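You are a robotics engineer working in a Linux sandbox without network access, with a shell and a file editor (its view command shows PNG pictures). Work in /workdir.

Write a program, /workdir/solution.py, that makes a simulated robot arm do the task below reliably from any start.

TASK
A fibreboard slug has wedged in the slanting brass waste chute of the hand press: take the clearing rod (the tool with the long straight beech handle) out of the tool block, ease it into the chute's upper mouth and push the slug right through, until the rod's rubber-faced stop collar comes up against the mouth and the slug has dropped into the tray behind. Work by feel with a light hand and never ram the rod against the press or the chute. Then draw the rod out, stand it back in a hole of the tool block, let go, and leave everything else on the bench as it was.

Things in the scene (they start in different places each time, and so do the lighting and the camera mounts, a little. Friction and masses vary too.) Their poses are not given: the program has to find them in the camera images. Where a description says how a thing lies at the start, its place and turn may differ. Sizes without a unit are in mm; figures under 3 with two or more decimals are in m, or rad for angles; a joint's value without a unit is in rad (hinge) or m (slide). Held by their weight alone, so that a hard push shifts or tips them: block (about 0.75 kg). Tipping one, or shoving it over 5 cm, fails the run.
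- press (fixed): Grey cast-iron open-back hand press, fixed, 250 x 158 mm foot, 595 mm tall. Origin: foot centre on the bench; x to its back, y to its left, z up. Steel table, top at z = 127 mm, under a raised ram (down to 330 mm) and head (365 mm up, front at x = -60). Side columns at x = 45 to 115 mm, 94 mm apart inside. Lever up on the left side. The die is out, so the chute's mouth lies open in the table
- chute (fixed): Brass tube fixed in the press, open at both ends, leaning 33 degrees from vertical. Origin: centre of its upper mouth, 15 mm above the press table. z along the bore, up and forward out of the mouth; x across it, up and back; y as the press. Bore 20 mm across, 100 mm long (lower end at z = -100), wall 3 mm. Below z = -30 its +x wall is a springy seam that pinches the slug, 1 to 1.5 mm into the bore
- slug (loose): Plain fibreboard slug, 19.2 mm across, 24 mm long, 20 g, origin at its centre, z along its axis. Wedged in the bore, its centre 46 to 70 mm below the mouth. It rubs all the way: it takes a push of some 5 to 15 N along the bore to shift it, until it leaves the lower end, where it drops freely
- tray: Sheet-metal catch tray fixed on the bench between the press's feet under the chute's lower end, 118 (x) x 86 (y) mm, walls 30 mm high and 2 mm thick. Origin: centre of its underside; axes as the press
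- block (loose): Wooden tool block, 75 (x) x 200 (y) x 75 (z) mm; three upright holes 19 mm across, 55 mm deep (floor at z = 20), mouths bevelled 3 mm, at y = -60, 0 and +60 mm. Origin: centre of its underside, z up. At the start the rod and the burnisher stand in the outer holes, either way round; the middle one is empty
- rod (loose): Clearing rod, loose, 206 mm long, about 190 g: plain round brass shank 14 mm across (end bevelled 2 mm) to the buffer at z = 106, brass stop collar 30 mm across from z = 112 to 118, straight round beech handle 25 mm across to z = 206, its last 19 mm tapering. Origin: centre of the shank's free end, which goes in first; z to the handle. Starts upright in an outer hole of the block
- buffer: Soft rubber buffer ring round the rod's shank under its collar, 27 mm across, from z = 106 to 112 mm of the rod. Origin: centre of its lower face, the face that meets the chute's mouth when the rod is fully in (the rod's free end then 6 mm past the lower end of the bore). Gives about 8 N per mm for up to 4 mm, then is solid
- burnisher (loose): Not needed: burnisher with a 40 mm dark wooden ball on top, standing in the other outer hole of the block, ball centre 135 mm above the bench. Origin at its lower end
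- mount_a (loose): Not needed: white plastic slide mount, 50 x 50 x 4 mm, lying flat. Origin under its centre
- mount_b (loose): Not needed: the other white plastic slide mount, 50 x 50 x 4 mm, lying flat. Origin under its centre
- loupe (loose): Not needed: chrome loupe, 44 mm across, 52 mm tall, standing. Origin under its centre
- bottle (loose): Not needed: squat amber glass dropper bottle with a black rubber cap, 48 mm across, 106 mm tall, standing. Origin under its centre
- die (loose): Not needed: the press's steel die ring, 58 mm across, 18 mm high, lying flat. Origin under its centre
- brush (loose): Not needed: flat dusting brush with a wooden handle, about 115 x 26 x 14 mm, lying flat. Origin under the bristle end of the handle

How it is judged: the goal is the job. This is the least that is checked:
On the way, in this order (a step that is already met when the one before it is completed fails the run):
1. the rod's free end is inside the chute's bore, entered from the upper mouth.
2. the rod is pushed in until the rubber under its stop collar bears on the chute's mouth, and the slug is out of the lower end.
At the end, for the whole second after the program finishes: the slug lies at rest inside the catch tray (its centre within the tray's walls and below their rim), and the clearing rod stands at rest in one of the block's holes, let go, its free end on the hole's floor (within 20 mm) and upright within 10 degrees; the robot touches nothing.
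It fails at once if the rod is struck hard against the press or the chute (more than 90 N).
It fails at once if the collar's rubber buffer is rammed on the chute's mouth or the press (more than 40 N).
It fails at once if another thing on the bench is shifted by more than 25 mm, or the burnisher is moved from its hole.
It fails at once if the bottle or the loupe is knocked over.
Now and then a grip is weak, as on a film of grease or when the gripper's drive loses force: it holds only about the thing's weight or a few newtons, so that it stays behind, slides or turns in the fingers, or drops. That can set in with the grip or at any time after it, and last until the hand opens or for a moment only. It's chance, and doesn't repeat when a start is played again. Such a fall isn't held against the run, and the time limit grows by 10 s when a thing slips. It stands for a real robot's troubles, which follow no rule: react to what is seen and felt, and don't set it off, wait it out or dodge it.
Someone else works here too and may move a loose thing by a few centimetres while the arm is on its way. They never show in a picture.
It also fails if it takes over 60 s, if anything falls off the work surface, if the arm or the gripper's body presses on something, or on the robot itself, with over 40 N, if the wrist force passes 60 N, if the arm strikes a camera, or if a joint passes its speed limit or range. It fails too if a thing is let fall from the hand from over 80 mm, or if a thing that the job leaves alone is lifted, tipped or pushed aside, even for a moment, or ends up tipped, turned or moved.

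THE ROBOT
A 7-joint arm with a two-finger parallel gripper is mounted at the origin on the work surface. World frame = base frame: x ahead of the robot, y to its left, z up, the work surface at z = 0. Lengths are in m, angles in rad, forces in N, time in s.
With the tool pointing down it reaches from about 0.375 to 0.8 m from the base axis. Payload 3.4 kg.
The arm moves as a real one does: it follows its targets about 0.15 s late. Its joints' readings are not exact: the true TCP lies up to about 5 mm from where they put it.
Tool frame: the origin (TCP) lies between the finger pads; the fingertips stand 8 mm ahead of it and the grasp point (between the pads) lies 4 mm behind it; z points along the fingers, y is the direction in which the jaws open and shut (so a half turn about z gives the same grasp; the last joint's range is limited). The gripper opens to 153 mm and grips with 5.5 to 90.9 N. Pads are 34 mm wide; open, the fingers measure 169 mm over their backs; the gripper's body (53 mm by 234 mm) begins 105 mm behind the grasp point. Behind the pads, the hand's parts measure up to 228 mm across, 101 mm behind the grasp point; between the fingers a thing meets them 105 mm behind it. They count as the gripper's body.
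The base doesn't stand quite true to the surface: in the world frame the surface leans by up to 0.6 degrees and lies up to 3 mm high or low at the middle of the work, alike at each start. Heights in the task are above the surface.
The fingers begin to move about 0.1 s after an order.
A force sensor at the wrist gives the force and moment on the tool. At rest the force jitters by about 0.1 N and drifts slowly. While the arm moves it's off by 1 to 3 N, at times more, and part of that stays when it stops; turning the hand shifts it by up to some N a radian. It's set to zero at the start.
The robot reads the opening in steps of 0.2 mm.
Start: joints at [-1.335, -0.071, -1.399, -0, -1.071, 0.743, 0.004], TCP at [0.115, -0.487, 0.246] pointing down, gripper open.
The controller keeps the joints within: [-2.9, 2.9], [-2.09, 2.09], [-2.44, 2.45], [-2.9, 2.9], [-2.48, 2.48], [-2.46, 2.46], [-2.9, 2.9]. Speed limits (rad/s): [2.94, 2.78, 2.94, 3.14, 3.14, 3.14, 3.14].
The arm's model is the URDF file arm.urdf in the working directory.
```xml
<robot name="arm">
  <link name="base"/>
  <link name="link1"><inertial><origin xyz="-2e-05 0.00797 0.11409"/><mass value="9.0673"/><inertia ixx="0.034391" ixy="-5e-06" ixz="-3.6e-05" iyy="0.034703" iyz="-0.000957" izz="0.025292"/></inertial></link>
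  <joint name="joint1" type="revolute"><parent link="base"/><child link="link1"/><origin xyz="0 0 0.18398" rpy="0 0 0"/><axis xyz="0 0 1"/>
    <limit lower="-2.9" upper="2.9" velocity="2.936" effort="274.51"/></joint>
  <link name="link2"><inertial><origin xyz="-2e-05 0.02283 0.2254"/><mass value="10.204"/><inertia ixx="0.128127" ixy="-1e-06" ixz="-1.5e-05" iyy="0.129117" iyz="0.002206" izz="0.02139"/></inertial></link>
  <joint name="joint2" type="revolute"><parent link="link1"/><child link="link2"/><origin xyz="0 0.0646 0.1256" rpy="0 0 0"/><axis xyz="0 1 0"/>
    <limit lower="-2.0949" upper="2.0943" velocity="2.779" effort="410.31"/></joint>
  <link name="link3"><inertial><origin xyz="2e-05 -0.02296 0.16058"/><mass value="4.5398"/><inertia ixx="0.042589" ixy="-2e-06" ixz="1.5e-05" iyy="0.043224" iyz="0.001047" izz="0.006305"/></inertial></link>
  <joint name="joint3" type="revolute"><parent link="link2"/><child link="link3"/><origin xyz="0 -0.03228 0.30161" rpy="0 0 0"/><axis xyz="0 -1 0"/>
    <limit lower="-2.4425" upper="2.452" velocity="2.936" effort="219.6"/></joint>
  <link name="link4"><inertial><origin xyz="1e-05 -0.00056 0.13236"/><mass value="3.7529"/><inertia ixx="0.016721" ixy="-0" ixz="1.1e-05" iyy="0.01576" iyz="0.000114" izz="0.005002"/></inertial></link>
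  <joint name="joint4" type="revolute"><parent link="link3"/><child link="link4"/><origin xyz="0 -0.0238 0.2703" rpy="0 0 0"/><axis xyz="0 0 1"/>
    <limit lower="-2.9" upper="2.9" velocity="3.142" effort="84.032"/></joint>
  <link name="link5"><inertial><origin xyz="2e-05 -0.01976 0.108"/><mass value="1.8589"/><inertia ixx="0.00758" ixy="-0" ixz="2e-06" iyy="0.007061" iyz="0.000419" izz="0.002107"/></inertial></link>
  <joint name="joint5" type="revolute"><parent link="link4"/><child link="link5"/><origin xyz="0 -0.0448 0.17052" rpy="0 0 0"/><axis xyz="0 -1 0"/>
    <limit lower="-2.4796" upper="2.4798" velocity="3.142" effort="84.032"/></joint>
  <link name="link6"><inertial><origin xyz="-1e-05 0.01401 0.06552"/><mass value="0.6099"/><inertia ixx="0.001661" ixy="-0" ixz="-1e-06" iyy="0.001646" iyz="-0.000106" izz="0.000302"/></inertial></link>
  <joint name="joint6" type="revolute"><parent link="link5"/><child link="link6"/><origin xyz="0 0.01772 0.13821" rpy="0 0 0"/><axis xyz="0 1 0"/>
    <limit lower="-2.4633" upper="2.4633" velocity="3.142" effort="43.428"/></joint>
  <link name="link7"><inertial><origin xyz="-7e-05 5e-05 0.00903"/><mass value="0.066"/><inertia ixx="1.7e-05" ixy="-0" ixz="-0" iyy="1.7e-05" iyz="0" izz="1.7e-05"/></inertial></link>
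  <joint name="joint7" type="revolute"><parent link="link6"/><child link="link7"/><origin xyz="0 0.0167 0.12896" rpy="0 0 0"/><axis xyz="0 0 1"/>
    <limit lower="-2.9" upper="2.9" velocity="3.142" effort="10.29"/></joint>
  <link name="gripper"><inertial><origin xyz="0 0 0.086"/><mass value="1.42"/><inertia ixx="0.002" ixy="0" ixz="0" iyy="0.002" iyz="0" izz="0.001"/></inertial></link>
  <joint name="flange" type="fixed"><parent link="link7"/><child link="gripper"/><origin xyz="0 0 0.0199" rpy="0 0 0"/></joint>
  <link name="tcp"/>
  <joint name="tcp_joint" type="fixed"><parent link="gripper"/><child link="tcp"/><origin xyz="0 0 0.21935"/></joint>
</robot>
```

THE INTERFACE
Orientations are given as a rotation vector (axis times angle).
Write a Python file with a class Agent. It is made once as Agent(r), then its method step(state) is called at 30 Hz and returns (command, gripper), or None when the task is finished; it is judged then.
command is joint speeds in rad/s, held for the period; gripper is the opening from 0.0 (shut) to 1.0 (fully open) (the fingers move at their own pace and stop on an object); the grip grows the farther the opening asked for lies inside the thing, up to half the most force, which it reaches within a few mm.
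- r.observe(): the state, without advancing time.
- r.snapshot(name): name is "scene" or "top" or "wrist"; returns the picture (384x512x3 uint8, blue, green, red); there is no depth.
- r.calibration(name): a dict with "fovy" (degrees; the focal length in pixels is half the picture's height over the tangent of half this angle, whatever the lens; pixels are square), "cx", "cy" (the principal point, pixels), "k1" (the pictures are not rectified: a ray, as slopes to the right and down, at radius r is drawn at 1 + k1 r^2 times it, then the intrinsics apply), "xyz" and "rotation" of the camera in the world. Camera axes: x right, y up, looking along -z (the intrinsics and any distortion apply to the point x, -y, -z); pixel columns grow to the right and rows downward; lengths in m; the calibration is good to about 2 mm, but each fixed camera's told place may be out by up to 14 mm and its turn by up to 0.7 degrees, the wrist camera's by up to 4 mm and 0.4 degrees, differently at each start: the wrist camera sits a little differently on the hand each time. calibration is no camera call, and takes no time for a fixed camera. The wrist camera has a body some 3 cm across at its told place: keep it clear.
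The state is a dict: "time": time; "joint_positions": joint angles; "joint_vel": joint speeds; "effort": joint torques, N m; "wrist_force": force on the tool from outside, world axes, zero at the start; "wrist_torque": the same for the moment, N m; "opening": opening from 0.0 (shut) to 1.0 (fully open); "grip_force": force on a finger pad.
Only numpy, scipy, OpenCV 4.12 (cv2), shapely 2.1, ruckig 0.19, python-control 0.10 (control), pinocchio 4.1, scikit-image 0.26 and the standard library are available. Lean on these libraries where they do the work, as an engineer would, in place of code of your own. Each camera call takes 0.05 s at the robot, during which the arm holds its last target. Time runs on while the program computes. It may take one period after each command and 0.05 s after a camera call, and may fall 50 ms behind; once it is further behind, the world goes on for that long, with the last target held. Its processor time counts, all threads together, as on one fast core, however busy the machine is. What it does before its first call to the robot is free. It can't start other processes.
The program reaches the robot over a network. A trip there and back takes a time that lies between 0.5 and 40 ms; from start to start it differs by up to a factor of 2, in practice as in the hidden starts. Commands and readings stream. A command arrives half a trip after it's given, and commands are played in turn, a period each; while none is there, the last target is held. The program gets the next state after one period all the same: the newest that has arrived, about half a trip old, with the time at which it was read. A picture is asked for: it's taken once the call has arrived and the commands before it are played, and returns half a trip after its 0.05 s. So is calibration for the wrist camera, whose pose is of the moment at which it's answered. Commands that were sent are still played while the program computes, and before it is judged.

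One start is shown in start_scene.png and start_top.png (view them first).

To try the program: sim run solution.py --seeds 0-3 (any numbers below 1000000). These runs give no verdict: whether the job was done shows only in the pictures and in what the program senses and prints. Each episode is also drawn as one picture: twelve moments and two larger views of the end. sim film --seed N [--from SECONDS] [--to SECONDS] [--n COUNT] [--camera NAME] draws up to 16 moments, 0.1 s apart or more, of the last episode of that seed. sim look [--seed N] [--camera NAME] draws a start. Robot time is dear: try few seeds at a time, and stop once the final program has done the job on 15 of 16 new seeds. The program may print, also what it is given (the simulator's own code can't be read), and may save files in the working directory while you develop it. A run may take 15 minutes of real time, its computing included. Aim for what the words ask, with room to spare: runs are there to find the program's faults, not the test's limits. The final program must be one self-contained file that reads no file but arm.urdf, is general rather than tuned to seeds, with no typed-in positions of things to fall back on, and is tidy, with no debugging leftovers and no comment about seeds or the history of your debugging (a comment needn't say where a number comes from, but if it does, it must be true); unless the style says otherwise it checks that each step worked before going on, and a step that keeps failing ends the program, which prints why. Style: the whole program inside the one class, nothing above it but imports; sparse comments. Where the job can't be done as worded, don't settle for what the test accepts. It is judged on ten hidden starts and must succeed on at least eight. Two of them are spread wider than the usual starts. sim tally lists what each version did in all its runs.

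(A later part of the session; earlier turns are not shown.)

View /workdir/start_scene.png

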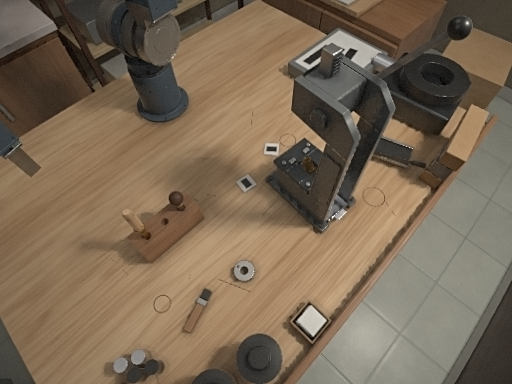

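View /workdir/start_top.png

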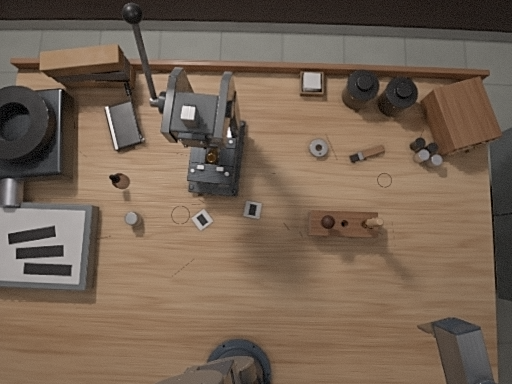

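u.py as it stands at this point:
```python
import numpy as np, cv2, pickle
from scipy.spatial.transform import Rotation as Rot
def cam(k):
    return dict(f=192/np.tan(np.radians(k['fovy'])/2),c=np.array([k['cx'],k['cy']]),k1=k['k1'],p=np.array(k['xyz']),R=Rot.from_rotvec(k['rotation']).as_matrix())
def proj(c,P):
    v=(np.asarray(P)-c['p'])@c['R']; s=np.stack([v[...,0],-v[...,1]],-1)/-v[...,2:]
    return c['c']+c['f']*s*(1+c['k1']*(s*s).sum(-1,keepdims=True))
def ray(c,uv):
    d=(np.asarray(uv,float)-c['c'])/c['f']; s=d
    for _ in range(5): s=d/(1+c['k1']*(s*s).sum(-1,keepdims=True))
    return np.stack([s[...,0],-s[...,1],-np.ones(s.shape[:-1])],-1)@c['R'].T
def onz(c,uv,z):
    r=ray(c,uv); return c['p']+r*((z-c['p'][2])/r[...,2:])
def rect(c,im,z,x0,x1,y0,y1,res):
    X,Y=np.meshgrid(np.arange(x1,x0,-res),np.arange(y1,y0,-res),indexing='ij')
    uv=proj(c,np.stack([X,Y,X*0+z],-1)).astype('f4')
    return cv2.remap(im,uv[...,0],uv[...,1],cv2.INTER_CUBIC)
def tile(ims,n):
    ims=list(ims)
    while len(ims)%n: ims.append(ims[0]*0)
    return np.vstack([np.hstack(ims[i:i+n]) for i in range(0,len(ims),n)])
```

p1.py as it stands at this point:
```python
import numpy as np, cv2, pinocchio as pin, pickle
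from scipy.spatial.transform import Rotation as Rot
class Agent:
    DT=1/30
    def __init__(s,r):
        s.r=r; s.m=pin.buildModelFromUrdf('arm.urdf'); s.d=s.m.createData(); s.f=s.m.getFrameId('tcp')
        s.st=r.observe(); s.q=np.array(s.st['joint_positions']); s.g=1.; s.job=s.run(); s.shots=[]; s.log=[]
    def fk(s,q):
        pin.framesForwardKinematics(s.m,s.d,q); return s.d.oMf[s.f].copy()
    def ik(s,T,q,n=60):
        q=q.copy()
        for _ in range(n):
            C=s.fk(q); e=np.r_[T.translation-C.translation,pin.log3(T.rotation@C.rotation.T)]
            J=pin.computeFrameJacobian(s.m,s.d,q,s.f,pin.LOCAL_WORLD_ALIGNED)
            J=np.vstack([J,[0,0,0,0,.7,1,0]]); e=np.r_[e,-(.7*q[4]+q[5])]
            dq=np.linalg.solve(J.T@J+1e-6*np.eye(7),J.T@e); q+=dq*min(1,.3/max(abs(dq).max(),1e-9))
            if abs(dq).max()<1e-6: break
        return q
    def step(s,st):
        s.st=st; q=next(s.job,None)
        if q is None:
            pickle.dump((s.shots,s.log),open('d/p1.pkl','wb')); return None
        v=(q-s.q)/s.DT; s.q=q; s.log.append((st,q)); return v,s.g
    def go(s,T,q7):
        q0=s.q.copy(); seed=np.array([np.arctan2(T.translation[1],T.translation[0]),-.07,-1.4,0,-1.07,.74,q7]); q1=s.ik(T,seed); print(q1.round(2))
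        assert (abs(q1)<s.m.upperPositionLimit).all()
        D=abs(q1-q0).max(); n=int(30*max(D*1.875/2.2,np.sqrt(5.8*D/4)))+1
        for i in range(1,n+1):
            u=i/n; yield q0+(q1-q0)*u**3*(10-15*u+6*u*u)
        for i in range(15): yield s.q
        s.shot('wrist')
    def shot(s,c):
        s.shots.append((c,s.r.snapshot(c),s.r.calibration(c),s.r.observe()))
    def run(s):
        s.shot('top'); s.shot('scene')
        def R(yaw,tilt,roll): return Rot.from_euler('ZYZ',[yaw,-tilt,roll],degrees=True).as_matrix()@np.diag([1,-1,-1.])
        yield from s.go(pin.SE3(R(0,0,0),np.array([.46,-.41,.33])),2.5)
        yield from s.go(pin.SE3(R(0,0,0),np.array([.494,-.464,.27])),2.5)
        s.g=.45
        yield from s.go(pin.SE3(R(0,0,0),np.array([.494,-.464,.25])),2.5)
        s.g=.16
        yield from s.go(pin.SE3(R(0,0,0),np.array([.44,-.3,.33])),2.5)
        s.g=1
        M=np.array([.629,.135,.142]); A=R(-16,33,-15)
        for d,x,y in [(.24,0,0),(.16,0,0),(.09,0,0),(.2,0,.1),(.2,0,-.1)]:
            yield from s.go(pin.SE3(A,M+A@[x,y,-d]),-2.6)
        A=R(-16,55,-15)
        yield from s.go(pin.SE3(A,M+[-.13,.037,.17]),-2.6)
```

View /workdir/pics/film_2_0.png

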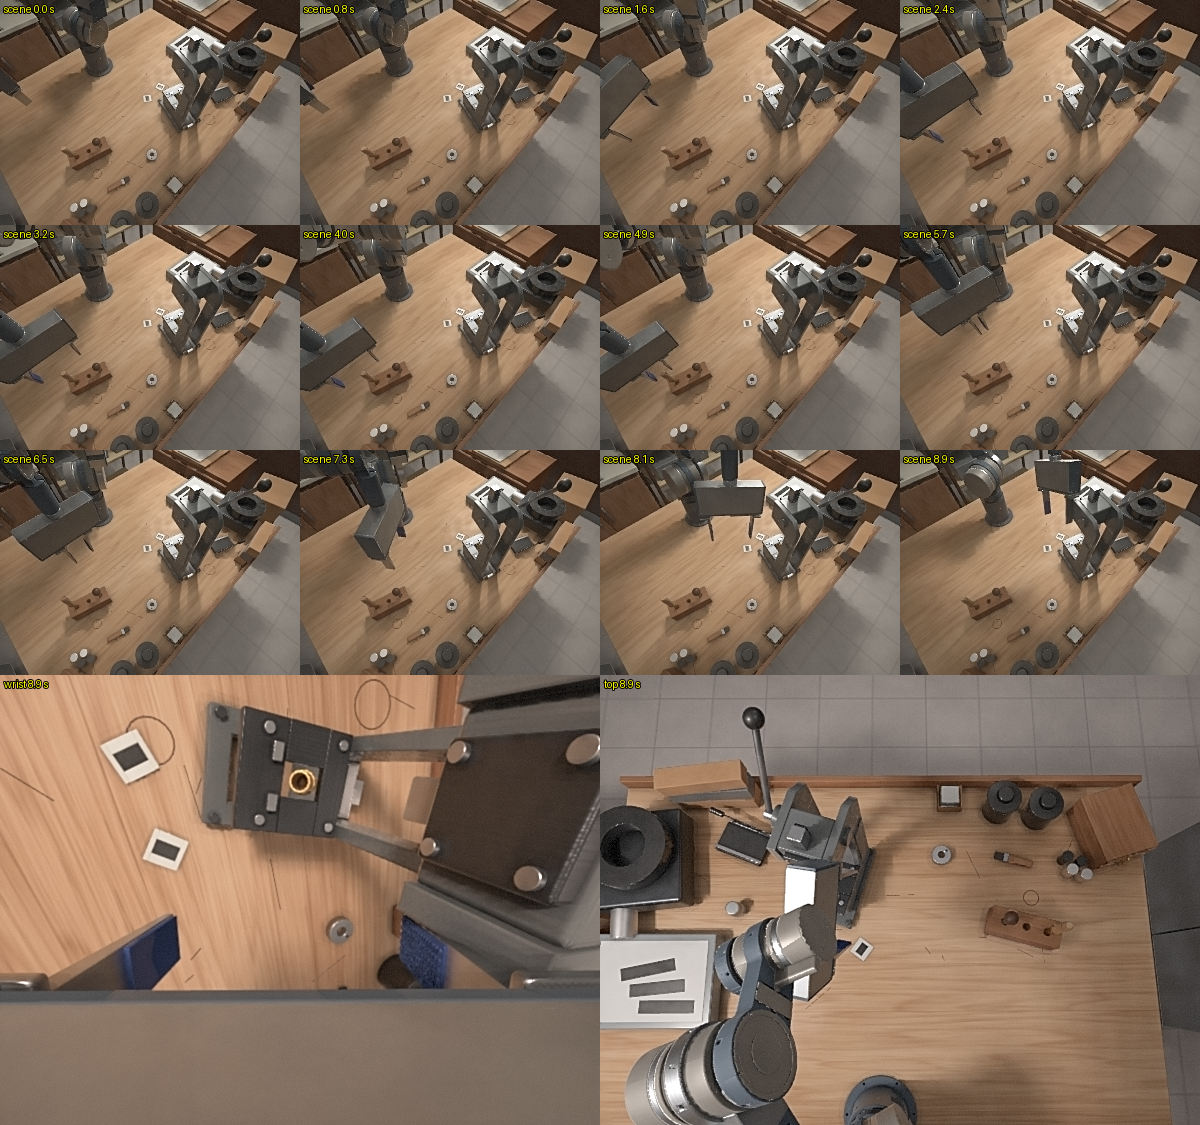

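```bash
cd /workdir; sed -i 's/R(0,0,0)/R(-80,0,0)/; s/),2\.5)/),-2.5)/; s/R(-16,33,-15)/R(-16,33,0)/; s/R(-16,55,-15)/R(-16,50,0)/; s/\[.44,-.3,.33\]/[.37,-.15,.33]/' p1.py; sed -i 's/R(-80,0,0),np.array(\[.37/R(-65,0,0),np.array([.37/' p1.py; sim run p1.py --seeds 0; python -c "
from u import *
S,L=pickle.load(open('d/p1.pkl','rb'))
cv2.imwrite('d/t1.png',tile([cv2.resize(s[1][:280],None,fx=1.3,fy=1.3,interpolation=cv2.INTER_CUBIC) for s in S[2:]],3))"
```

View /workdir/d/t1.png

```text
seed 0: ran (15.89 s)
  peaks (forces smoothed over 0.04 s; joint_speed as a share of its limit): {'wrist_N': 3.13, 'joint_speed': 0.68}
  printed:
    [-0.72  0.42 -0.67 -0.   -1.21  0.85 -2.47]
    [-0.75  0.61 -0.55 -0.   -1.17  0.82 -2.5 ]
    [-0.75  0.58 -0.63 -0.   -1.13  0.79 -2.5 ]
    [-0.38 -0.33 -1.44 -0.   -1.2   0.84 -2.39]
    [ 0.77 -0.5  -1.75 -0.49 -0.93  0.65 -2.18]
    [ 0.66 -0.45 -1.86 -0.46 -0.82  0.57 -2.2 ]
    [ 0.58 -0.37 -1.92 -0.45 -0.72  0.51 -2.21]
    [ 0.52 -0.75 -1.98 -0.4  -0.88  0.61 -2.4 ]
    [ 0.83 -0.2  -1.58 -0.51 -0.88  0.61 -2.06]
    [ 1.06 -0.74 -2.16 -0.85 -0.88  0.62 -1.83]
seed 0 drawn, picture: /workdir/pics/film_3_0.png
1 run
```

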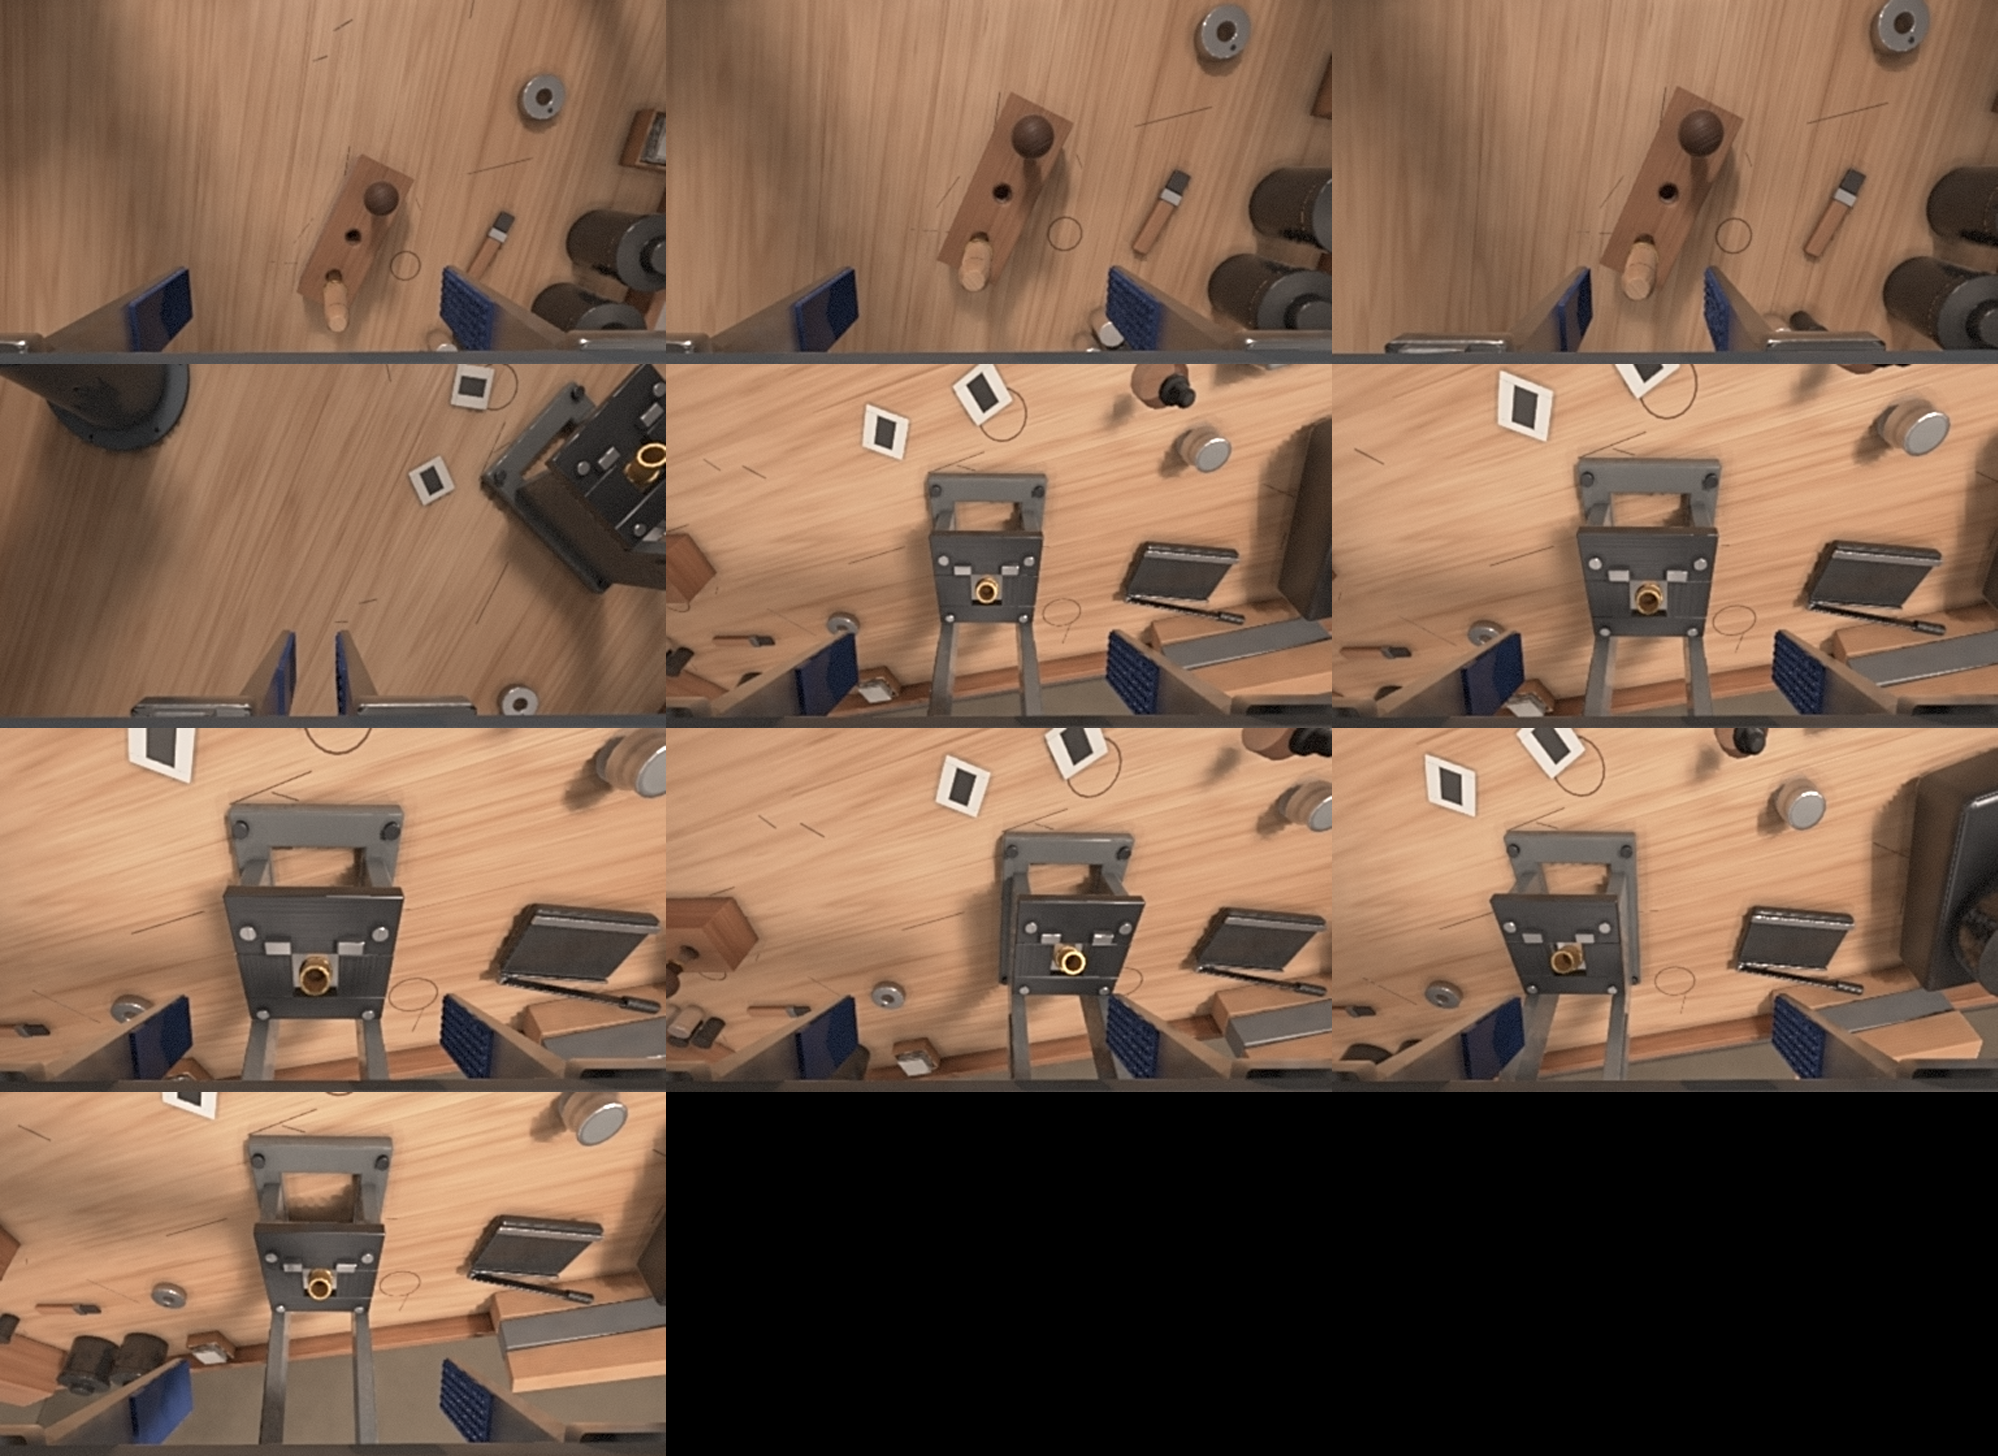

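```bash
cd /workdir; cat > a1.py <<'E'
from u import *
np.set_printoptions(precision=4,suppress=True)
S,L=pickle.load(open('d/p1.pkl','rb'))
M=np.array([.629,.135,0]); R=Rot.from_euler('z',-16,degrees=True).as_matrix()
def rc(s,z):
    X,Y=np.meshgrid(np.arange(.1,-.14,-.0005),np.arange(.1,-.1,-.0005),indexing='ij')
    uv=proj(cam(s[2]),np.stack([X,Y,X*0+z],-1)@R.T+M).astype('f4')
    return cv2.remap(s[1],uv[...,0],uv[...,1],cv2.INTER_CUBIC)
cv2.imwrite('d/t2.png',tile([rc(S[i],z) for z in (.127,) for i in (0,5,6,7,8,9,10,11)],4))
cv2.imwrite('d/t3.png',tile([cv2.resize(S[i][1][y:y+190,x:x+160],None,fx=4,fy=4,interpolation=cv2.INTER_CUBIC) for i,x,y in [(8,160,50),(9,230,50),(10,100,50),(11,170,20),(5,350,0),(4,190,50)]],3))
import matplotlib.pyplot as plt
t=np.array([l[0]['time'] for l in L]); q=np.array([l[0]['joint_positions'] for l in L]); c=np.array([l[1] for l in L])
f,a=plt.subplots(4,figsize=(14,10)); a[0].plot(t,q-c); a[0].set_ylim(-.005,.005); a[1].plot(t,[l[0]['wrist_force'] for l in L]); a[2].plot(t,[l[0]['wrist_torque'] for l in L]); a[3].plot(t,[l[0]['opening'] for l in L]); a[3].plot(t,q[:,0],t,c[:,0]); plt.savefig('d/t4.png')
E
python a1.py
```

View /workdir/d/t2.png

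View /workdir/d/t3.png

View /workdir/d/t4.png

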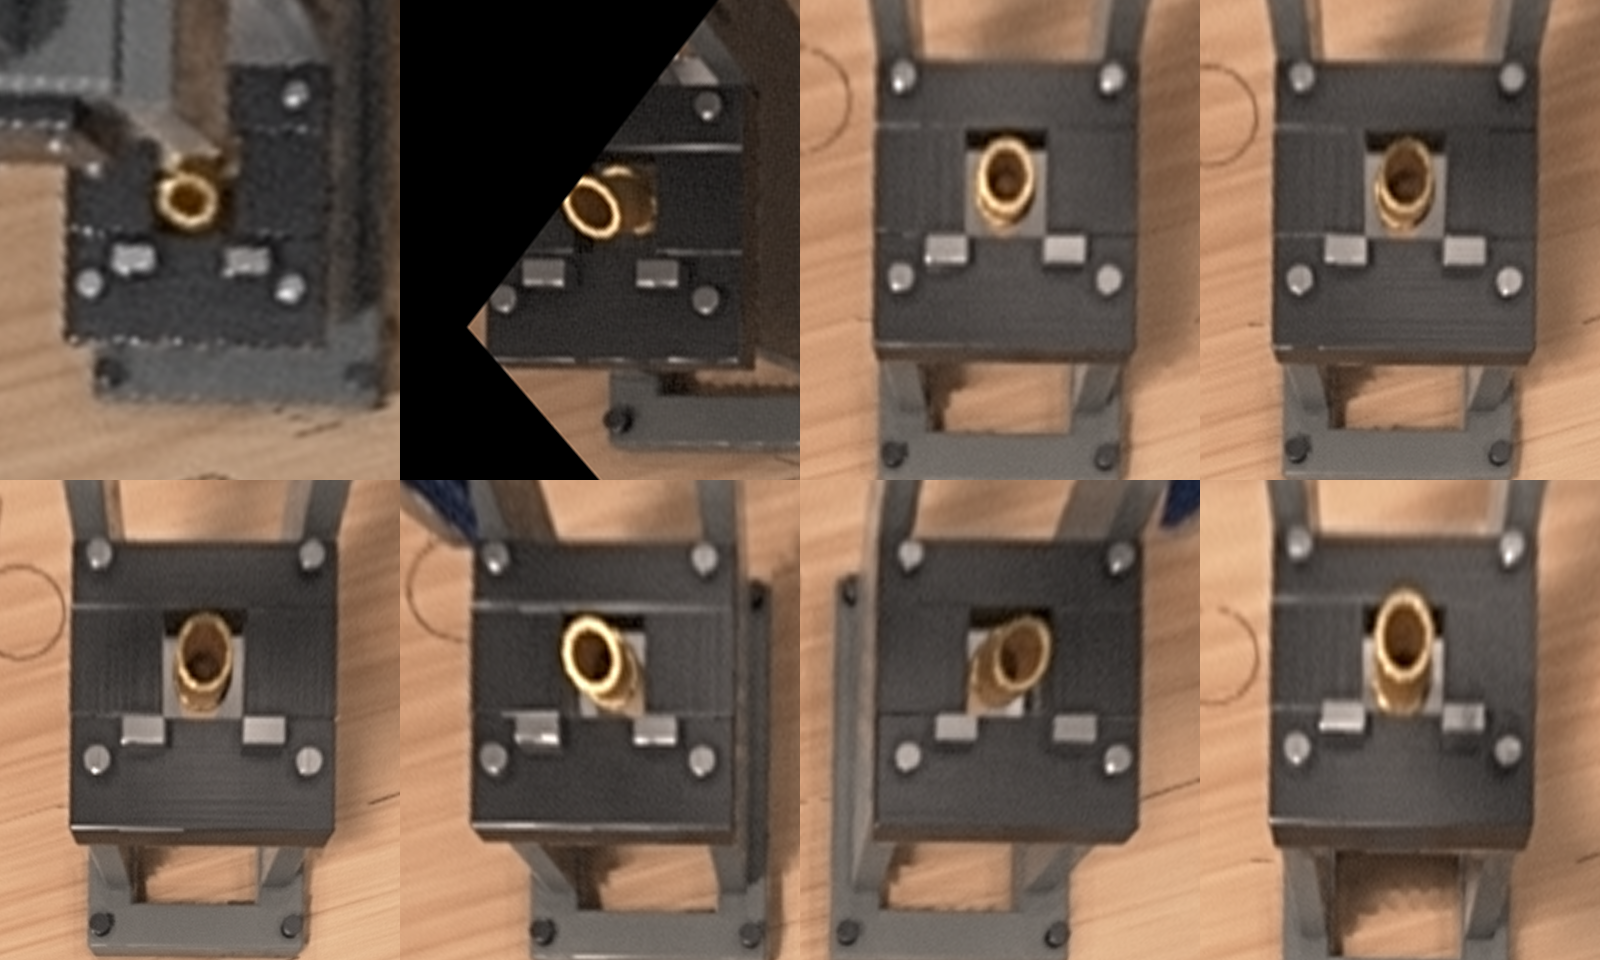

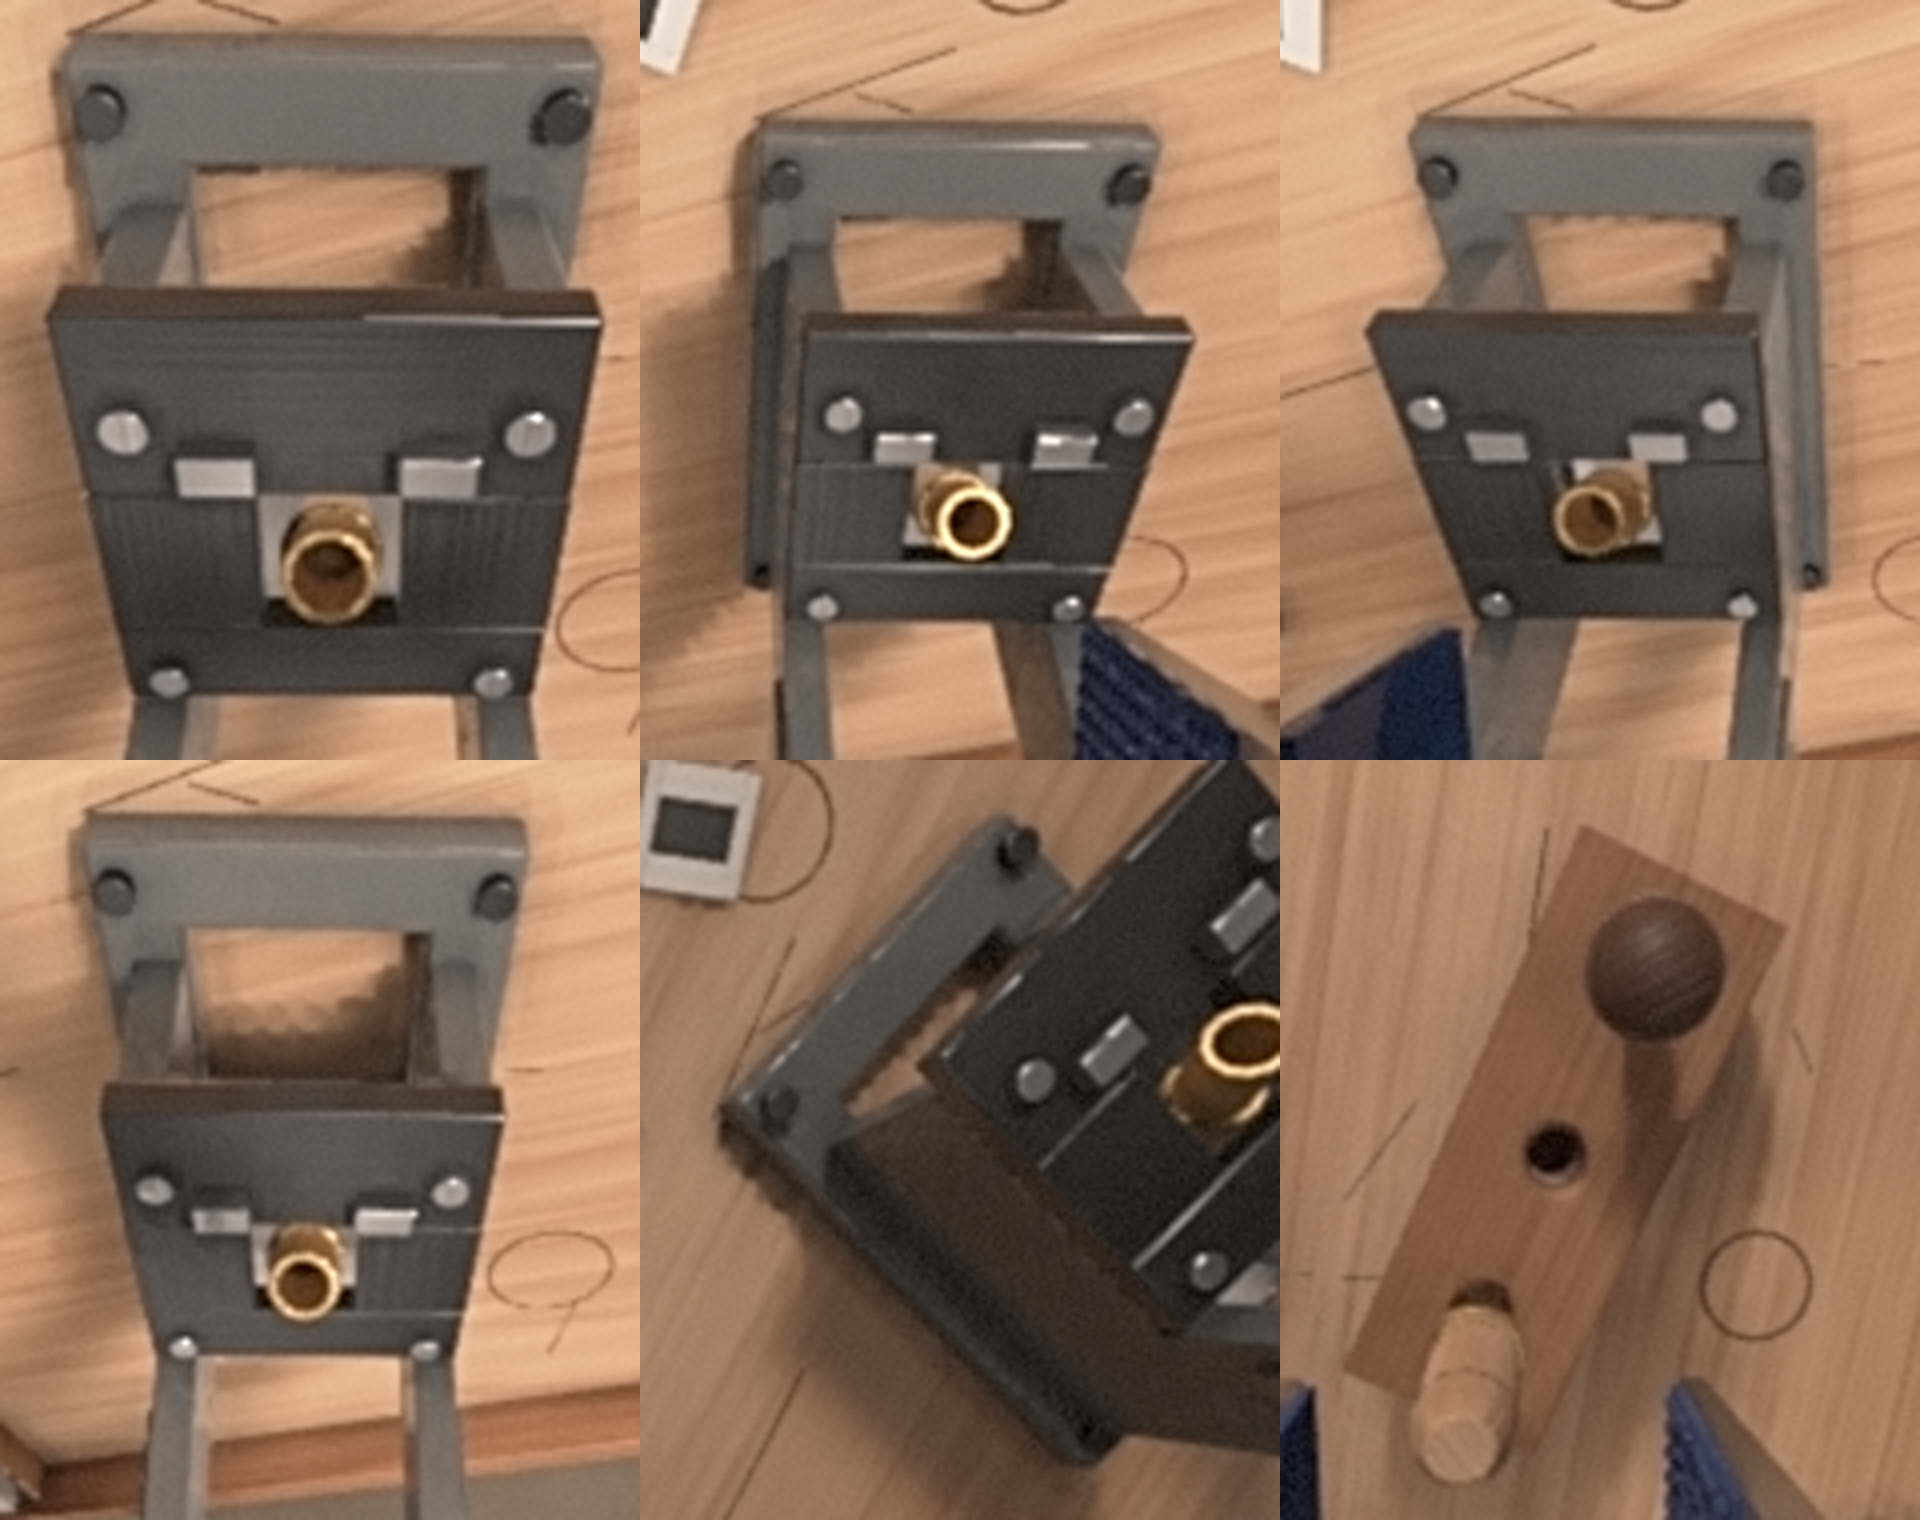

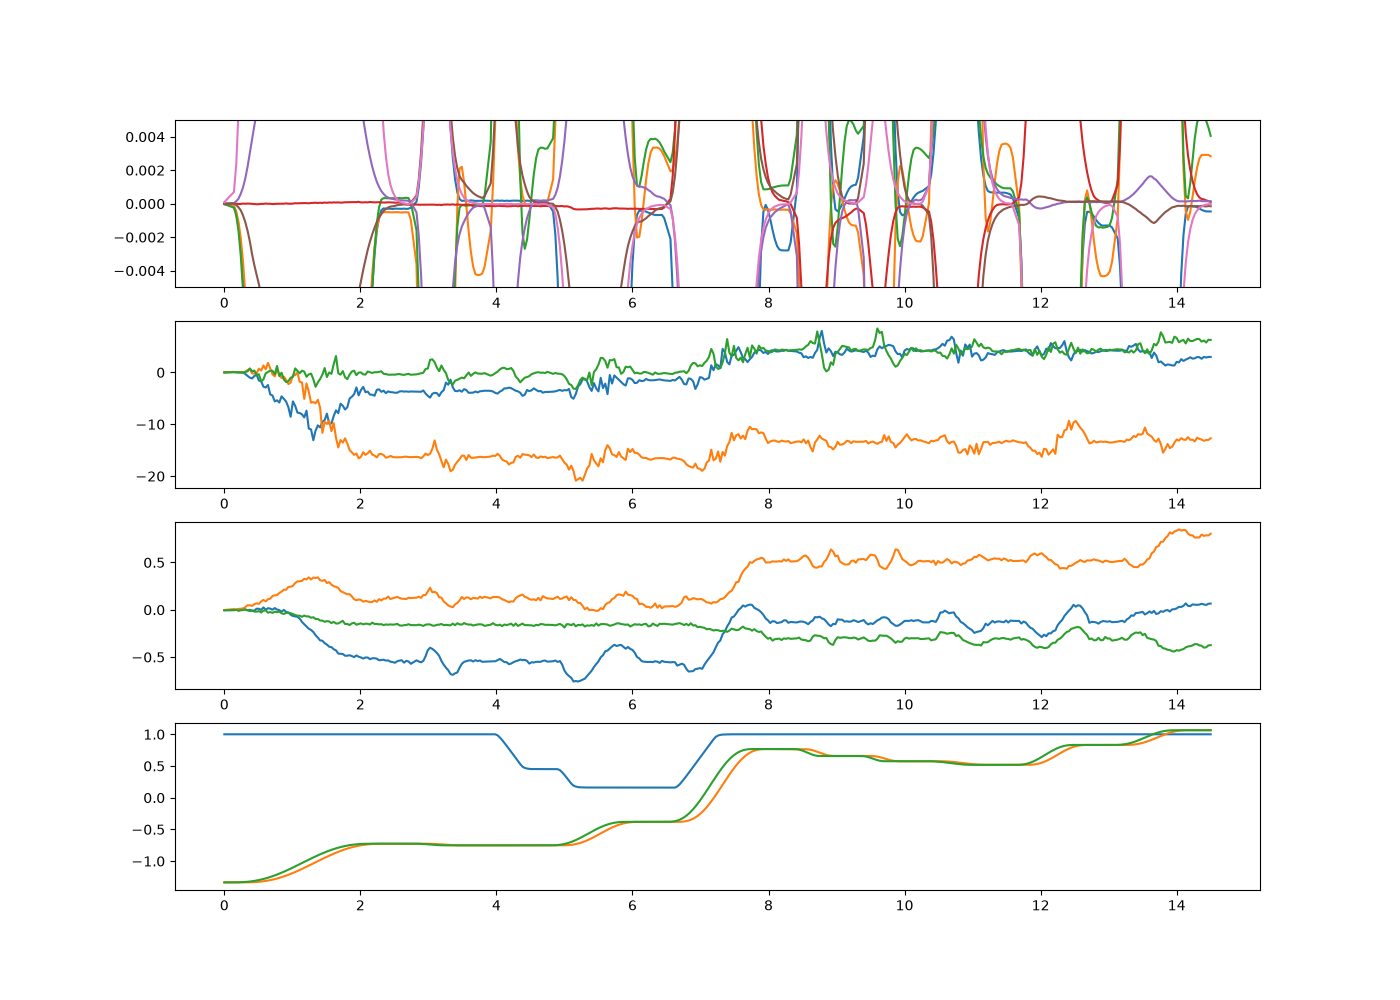

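```bash
cd /workdir; cat > a2.py <<'E'
from u import *
import pinocchio as pin
np.set_printoptions(precision=4,suppress=True)
S,L=pickle.load(open('d/p1.pkl','rb'))
m=pin.buildModelFromUrdf('arm.urdf'); d=m.createData()
for s in S[2:]:
    pin.framesForwardKinematics(m,d,s[3]['joint_positions']); c=cam(s[2]); X=d.oMf[m.getFrameId('tcp')].inverse()*pin.SE3(c['R'],c['p']); print(X.translation,pin.log3(X.rotation))
off={8:(160,50,0,0),9:(230,50,640,0),10:(100,50,1280,0),11:(170,20,0,760),5:(350,0,640,760)}
def tri(o):
    A=0;b=0
    for i,(u,v) in o.items():
        x,y,X,Y=off[i]; c=cam(S[i][2]); r=ray(c,[x+(u-X+.5)/4-.5,y+(v-Y+.5)/4-.5]); r/=np.linalg.norm(r); P=np.eye(3)-np.outer(r,r); A=A+P; b=b+P@c['p']
    return np.linalg.solve(A,b)
F=dict(mouth={8:(329,577),9:(973,521),10:(1589,521),11:(302,1284),5:(1244,1041)},
b1={8:(123,432),9:(843,414),10:(1426,412),11:(153,1190),5:(1035,1081)},
b2={8:(531,434),9:(1133,416),10:(1718,415),11:(451,1192)},
b3={8:(168,682),9:(821,607),10:(1494,605),11:(183,1347),5:(1210,1269)},
b4={8:(492,683),9:(1068,608),10:(1743,606),11:(425,1349)},
c1={8:(215,478),9:(905,447),10:(1498,447),11:(221,1221),5:(1114,1049)},
c2={8:(439,478),9:(1066,448),10:(1657,448),11:(385,1222)},
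t1={8:(48,318),9:(805,333),10:(1366,332),11:(102,1110)},
t2={8:(603,321),9:(1194,337),10:(1758,335),11:(503,1114)},
t1l={8:(60,286),10:(1380,311),11:(106,1082)},
t2l={8:(595,290),9:(1184,316),11:(498,1087)},
t3={8:(135,693),10:(1476,618),11:(155,1354)},
t4={8:(530,695),9:(1093,620),11:(452,1357)},
f1={8:(72,34),9:(762,120),10:(1420,116),11:(88,813)},
f2={8:(592,38),9:(1150,125),10:(1810,121),11:(523,819)},
fb1={8:(99,112),9:(783,180),10:(1437,177),11:(113,891),5:(778,1106)},
fb2={8:(566,115),9:(1132,184),10:(1785,180),11:(495,896),5:(1019,843)},
w1={8:(190,165),9:(835,214),10:(1515,212),11:(187,926)},
w2={8:(482,168),9:(1062,218),10:(1740,216),11:(430,930)},
)
P={k:tri(o) for k,o in F.items()}
v=P['b2']-P['b1']+P['t2']-P['t1']+P['b4']-P['b3']; yaw=np.arctan2(-v[0],v[1]); print(np.degrees(yaw),P['mouth'])
R=Rot.from_euler('z',yaw).as_matrix()
for k in P: print(k,(1000*((P[k]-P['mouth'])@R+[0,0,.142])).round(1))
cv2.imwrite('d/t5.png',np.hstack([cv2.resize(S[0][1][0:230,100:260],None,fx=5,fy=5,interpolation=cv2.INTER_CUBIC),cv2.resize(S[1][1][20:250,265:485],None,fx=5,fy=5,interpolation=cv2.INTER_CUBIC)]))
E
python a2.py
```

View /workdir/d/t5.png

```text
[-0.0686 -0.0082 -0.1992] [ 2.1079 -2.1081 -0.2238]
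[-0.0687 -0.0082 -0.1992] [ 2.1079 -2.1081 -0.2237]
[-0.0687 -0.0082 -0.1992] [ 2.1079 -2.1081 -0.2237]
[-0.0687 -0.0082 -0.1992] [ 2.1079 -2.1081 -0.2237]
[-0.0687 -0.0082 -0.1992] [ 2.1079 -2.1081 -0.2238]
[-0.0687 -0.0082 -0.1992] [ 2.1079 -2.1081 -0.2238]
[-0.0687 -0.0082 -0.1992] [ 2.1079 -2.1081 -0.2238]
[-0.0687 -0.0082 -0.1992] [ 2.1079 -2.1082 -0.2237]
[-0.0687 -0.0082 -0.1992] [ 2.108  -2.1081 -0.2238]
[-0.0687 -0.0082 -0.1992] [ 2.1079 -2.1081 -0.2238]
-16.69508912881024 [0.6215 0.1342 0.1452]
mouth [  0.   0. 142.]
b1 [-40.3 -50.7 132.2]
b2 [-41.5  51.4 135.3]
b3 [ 55.1 -50.6 134.4]
b4 [ 56.2  51.5 135. ]
c1 [-29.  -28.1 136.1]
c2 [-30.7  29.4 139.7]
t1 [-68.3 -63.7 126.8]
t2 [-68.2  66.2 126.5]
t1l [-71.2 -61.9 117.7]
t2l [-69.9  65.6 115.6]
t3 [ 70.2 -63.  129.6]
t4 [ 66.3  64.8 132. ]
f1 [-89.5 -76.6   5.5]
f2 [-89.5  78.6   5.7]
fb1 [-74.2 -69.2  23.2]
fb2 [-75.6  68.9  25.2]
w1 [-54.2 -44.6  16. ]
w2 [-54.9  48.2  18.2]
```

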